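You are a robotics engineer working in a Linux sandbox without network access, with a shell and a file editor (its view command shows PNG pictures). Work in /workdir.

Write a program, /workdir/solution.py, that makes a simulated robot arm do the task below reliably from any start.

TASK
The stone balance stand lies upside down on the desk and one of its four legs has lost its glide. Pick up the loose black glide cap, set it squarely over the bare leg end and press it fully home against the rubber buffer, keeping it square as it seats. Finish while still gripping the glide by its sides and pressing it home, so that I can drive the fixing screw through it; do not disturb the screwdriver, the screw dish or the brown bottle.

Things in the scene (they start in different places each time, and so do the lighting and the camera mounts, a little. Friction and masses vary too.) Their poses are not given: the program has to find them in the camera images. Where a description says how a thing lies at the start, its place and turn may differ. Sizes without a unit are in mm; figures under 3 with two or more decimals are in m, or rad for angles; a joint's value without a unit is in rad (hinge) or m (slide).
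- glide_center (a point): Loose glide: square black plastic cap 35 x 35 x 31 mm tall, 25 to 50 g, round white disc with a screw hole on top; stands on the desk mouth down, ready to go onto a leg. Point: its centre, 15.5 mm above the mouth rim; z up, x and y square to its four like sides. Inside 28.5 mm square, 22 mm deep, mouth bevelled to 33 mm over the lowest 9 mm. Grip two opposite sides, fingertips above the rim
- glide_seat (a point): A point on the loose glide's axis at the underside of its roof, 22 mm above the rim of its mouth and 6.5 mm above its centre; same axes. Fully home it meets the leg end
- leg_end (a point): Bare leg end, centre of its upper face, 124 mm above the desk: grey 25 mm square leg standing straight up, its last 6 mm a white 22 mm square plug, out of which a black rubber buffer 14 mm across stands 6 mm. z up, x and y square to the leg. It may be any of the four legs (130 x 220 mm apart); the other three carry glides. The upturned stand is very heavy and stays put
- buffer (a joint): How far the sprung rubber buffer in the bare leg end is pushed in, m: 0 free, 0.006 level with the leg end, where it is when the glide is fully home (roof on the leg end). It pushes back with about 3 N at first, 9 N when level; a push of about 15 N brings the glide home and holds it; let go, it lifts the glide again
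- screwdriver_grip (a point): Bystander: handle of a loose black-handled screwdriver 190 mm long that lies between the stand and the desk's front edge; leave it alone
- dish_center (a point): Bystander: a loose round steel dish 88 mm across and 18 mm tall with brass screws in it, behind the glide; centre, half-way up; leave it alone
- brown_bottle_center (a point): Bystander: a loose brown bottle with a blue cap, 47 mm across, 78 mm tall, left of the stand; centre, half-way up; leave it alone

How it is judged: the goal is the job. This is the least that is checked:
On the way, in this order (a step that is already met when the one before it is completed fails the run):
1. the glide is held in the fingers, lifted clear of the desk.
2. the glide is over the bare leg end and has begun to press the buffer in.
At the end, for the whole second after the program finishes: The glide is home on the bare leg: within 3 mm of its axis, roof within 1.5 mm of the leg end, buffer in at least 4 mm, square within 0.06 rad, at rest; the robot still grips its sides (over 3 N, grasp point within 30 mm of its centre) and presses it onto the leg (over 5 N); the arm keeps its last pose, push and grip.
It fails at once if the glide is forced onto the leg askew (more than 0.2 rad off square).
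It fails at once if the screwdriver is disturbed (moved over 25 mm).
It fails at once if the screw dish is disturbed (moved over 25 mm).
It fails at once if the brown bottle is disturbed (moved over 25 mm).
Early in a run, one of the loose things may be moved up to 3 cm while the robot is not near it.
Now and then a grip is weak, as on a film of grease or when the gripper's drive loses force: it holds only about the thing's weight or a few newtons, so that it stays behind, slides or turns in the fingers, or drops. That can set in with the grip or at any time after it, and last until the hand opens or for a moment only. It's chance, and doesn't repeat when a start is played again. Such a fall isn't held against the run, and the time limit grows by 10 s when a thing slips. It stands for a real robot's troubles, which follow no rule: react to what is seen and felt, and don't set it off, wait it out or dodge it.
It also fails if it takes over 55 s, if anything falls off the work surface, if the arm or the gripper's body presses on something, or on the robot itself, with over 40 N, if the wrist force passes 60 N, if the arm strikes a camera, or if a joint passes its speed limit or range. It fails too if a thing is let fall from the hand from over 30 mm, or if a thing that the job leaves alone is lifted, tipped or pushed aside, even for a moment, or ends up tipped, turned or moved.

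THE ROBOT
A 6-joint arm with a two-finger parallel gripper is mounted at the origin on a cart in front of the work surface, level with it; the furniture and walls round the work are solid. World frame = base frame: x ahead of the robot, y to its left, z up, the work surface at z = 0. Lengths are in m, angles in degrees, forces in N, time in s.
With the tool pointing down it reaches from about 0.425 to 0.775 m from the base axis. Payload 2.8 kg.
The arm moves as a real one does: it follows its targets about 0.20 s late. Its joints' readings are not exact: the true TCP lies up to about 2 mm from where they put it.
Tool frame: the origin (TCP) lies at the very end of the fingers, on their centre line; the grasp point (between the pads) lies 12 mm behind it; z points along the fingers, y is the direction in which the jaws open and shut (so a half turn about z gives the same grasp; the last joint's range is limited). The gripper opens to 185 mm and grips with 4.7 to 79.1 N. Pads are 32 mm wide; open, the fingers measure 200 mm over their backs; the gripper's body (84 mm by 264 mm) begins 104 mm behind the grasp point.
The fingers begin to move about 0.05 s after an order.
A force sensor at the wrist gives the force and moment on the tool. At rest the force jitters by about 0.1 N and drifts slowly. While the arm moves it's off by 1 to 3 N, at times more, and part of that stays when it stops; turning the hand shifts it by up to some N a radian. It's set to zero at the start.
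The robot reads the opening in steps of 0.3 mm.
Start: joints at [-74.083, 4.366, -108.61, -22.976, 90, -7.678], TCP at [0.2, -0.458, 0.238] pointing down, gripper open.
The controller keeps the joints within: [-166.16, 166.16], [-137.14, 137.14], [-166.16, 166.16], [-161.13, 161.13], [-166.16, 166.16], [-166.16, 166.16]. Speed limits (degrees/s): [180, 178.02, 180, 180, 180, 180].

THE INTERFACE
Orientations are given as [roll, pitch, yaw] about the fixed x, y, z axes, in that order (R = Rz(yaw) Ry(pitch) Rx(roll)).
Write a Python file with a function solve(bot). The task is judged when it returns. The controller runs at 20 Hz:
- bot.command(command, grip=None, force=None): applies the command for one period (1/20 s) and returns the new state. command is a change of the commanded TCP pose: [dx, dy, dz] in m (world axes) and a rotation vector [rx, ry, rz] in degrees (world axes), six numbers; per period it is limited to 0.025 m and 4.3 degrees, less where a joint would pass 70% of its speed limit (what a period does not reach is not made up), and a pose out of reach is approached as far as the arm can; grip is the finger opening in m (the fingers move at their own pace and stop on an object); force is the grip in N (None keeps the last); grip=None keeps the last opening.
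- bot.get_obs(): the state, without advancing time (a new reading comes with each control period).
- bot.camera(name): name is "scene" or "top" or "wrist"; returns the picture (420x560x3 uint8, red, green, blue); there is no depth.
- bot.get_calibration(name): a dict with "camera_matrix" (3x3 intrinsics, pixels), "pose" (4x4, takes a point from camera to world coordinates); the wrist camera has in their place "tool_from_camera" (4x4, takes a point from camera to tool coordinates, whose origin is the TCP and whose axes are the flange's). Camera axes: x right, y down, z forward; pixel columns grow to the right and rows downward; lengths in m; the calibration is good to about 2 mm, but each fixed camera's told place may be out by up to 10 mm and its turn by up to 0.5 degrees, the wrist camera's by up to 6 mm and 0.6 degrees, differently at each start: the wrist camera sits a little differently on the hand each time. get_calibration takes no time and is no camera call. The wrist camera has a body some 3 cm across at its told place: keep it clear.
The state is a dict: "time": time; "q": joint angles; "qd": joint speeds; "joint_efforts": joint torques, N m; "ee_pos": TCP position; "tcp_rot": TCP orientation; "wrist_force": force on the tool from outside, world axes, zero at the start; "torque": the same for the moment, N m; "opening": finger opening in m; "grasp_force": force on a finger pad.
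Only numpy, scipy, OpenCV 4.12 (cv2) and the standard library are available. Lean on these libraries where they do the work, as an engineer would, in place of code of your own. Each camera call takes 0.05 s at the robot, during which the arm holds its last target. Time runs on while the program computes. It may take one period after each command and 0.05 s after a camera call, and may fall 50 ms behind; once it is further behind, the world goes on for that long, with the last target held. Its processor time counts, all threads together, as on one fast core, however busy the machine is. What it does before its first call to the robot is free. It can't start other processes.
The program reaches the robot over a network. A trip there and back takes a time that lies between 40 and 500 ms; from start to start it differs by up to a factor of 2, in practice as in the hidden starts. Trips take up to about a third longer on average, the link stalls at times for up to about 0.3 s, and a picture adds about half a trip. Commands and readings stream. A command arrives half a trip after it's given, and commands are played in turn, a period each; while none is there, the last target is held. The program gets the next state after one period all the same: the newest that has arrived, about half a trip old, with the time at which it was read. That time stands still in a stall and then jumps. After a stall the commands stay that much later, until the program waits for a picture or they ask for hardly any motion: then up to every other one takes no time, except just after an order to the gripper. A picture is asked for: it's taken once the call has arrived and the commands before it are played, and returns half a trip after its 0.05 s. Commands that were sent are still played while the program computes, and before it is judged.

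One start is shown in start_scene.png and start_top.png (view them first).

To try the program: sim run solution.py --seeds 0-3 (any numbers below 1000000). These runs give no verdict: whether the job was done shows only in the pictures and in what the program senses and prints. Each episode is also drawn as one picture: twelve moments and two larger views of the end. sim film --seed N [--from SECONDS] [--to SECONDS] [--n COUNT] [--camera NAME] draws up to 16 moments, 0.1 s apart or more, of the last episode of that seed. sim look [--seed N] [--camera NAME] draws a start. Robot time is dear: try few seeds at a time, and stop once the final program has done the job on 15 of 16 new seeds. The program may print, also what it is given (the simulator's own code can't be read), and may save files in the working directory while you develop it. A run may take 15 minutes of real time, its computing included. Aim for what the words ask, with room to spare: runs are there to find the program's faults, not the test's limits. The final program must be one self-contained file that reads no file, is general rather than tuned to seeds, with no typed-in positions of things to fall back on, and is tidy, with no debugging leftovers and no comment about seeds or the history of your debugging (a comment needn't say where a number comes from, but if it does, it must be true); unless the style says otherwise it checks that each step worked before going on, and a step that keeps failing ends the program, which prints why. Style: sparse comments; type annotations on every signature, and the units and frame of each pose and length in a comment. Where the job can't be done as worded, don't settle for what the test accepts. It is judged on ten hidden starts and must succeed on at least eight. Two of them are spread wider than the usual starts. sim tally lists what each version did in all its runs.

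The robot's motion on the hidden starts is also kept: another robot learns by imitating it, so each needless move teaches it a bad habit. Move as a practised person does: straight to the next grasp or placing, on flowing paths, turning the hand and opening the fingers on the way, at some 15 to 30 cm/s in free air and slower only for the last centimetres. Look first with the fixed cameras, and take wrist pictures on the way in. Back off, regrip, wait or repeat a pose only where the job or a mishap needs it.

View /workdir/start_scene.png

View /workdir/start_top.png

```bash
cd /workdir; ls -la; sim --help; sim run --help; sim look --help; sim film --help; nproc; python3 -c "import cv2,scipy;print(cv2.__version__,scipy.__version__)"; pip list 2>/dev/null
```

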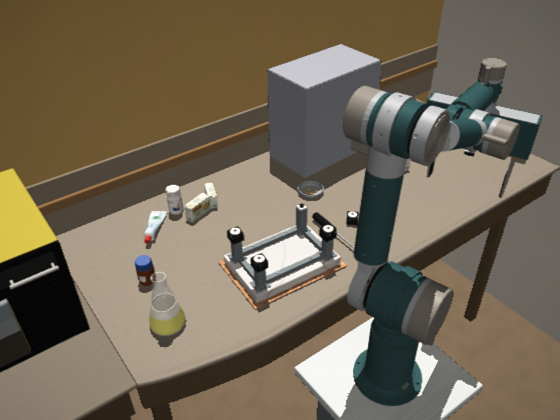

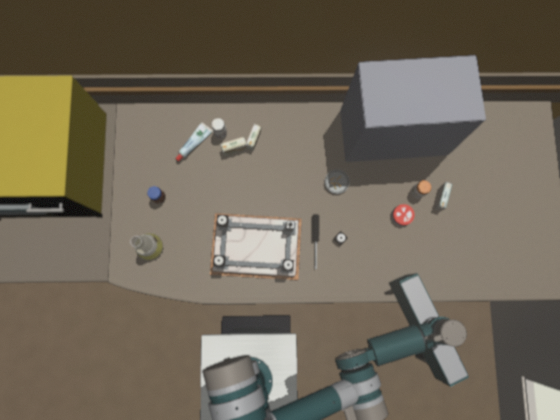

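```text
total 584
drwxr-xr-x  3 agent agent   4096 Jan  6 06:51 .
drwxr-xr-x 23 root  root    4096 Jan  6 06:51 ..
drwxr-xr-x  2 agent agent   4096 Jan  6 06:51 pics
-rw-r--r--  1 agent agent 302134 Jan  1  1970 start_scene.png
-rw-r--r--  1 agent agent 279101 Jan  1  1970 start_top.png
usage: sim [-h] {run,look,film,tally} ...

positional arguments:
  {run,look,film,tally}

options:
  -h, --help            show this help message and exit
usage: sim run [-h] [--seeds SEEDS] [--film] program

positional arguments:
  program

options:
  -h, --help     show this help message and exit
  --seeds SEEDS
  --film
usage: sim look [-h] [--seed SEED] [--camera CAMERA]

options:
  -h, --help       show this help message and exit
  --seed SEED
  --camera CAMERA
usage: sim film [-h] [--seed SEED] [--from START] [--to STOP] [--n N]
                [--camera CAMERA]

options:
  -h, --help       show this help message and exit
  --seed SEED
  --from START
  --to STOP
  --n N
  --camera CAMERA
4
4.12.0 1.16.1
```

```bash
cd /workdir; mkdir -p d; cat > probe0.py <<'E'
import numpy as np, cv2, pickle, time
def solve(bot):
    o=bot.get_obs(); print(o)
    D={}
    for n in ("scene","top","wrist"):
        D[n]=(bot.camera(n),bot.get_calibration(n)); print(n,D[n][1], bot.get_obs()['time'])
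    import os
    k=len([f for f in os.listdir('d') if f.startswith('p0_')])
    pickle.dump((o,D),open(f'd/p0_{k}.pkl','wb'))
E
sim run probe0.py --seeds 0; ls pics d; for s in 1 2 3; do sim look --seed $s --camera top; done; ls pics
```

```text
seed 0: ran (2.14 s)
  peaks (forces smoothed over 0.04 s; joint_speed as a share of its limit): {'wrist_N': 0.02, 'joint_speed': 0.0}
  printed:
    {'time': 0.0, 'q': array([ -74.08456939,    4.39675517, -108.65699116,  -22.94526336,
             90.00022407,   -7.68052963]), 'qd': array([ 0.07984635, -0.04718566, -0.19185583, -0.05994172, -0.13214315,
           -0.00648936]), 'joint_efforts': array([ 2.89294845e-02, -2.76282240e+01,  1.80874086e+01, -5.43338913e+00,
           -8.91175129e-03,  1.40534616e-02]), 'ee_pos': array([ 0.20000838, -0.45773933,  0.23772998]), 'tcp_rot': array([-1.79985279e+02,  1.07479788e-01, -6.64040262e+01]), 'wrist_force': array([0., 0., 0.]), 'torque': array([-5.37591137e-05, -7.56407904e-04,  4.57559008e-04]), 'grasp_force': 0.0, 'opening': 0.184704}
    scene {'camera_matrix': array([[541.70892369,   0.        , 276.18587337],
           [  0.        , 541.70892369, 209.60267724],
           [  0.        ,   0.        ,   1.        ]]), 'pose': array([[-0.61609048, -0.48968754,  0.61695919, -0.45052048],
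           [-0.78733979,  0.40571437, -0.46421106,  0.62009872],
           [-0.02299084, -0.77175253, -0.63550724,  1.07426794],
           [ 0.        ,  0.        ,  0.        ,  1.        ]])} 0.2083
    top {'camera_matrix': array([[441.59539203,   0.        , 275.34176146],
           [  0.        , 441.59539203, 219.13851936],
           [  0.        ,   0.        ,   1.        ]]), 'pose': array([[-2.30880969e-04, -9.87017260e-01,  1.60614057e-01,
             3.06514506e-01],
           [-9.99998473e-01, -5.03498930e-05, -1.74690083e-03,
            -5.97798601e-02],
           [ 1.73230817e-03, -1.60614215e-01, -9.87015741e-01,
             1.53001931e+00],
           [ 0.00000000e+00,  0.00000000e+00,  0.00000000e+00,
             1.00000000e+00]])} 0.4833
    wrist {'camera_matrix': array([[319.65943645,   0.        , 278.95583485],
           [  0.        , 319.65943645, 210.84259144],
           [  0.        ,   0.        ,   1.        ]]), 'tool_from_camera': array([[ 4.22316979e-05, -9.79486124e-01, -2.01511617e-01,
             6.60949522e-02],
           [ 9.99999867e-01, -6.21894063e-05,  5.11858096e-04,
            -1.05180180e-02],
           [-5.13889791e-04, -2.01511612e-01,  9.79485991e-01,
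            -2.09450305e-01],
           [ 0.00000000e+00,  0.00000000e+00,  0.00000000e+00,
             1.00000000e+00]])} 0.7667
1 run
d:
p0_0.pkl

pics:
picture: /workdir/pics/look_1.png
picture: /workdir/pics/look_2.png
picture: /workdir/pics/look_3.png
look_1.png
look_2.png
look_3.png
```

```bash
cd /workdir; python3 -c "
import cv2,pickle,numpy as np
o,D=pickle.load(open('d/p0_0.pkl','rb'))
a=np.hstack([D[n][0][...,::-1] for n in D]); 
b=np.hstack([cv2.resize(cv2.imread(f'pics/look_{s}.png'),(560,420)) for s in (1,2,3)])
print(cv2.imread('pics/look_1.png').shape)
cv2.imwrite('d/v.png',np.vstack([a,b]))
cv2.imwrite('d/v2.png',cv2.resize(D['top'][0][150:310,180:400,::-1],None,fx=6,fy=6,interpolation=cv2.INTER_CUBIC))
"
```

View /workdir/d/v.png

View /workdir/d/v2.png

```text
(420, 560, 3)
```

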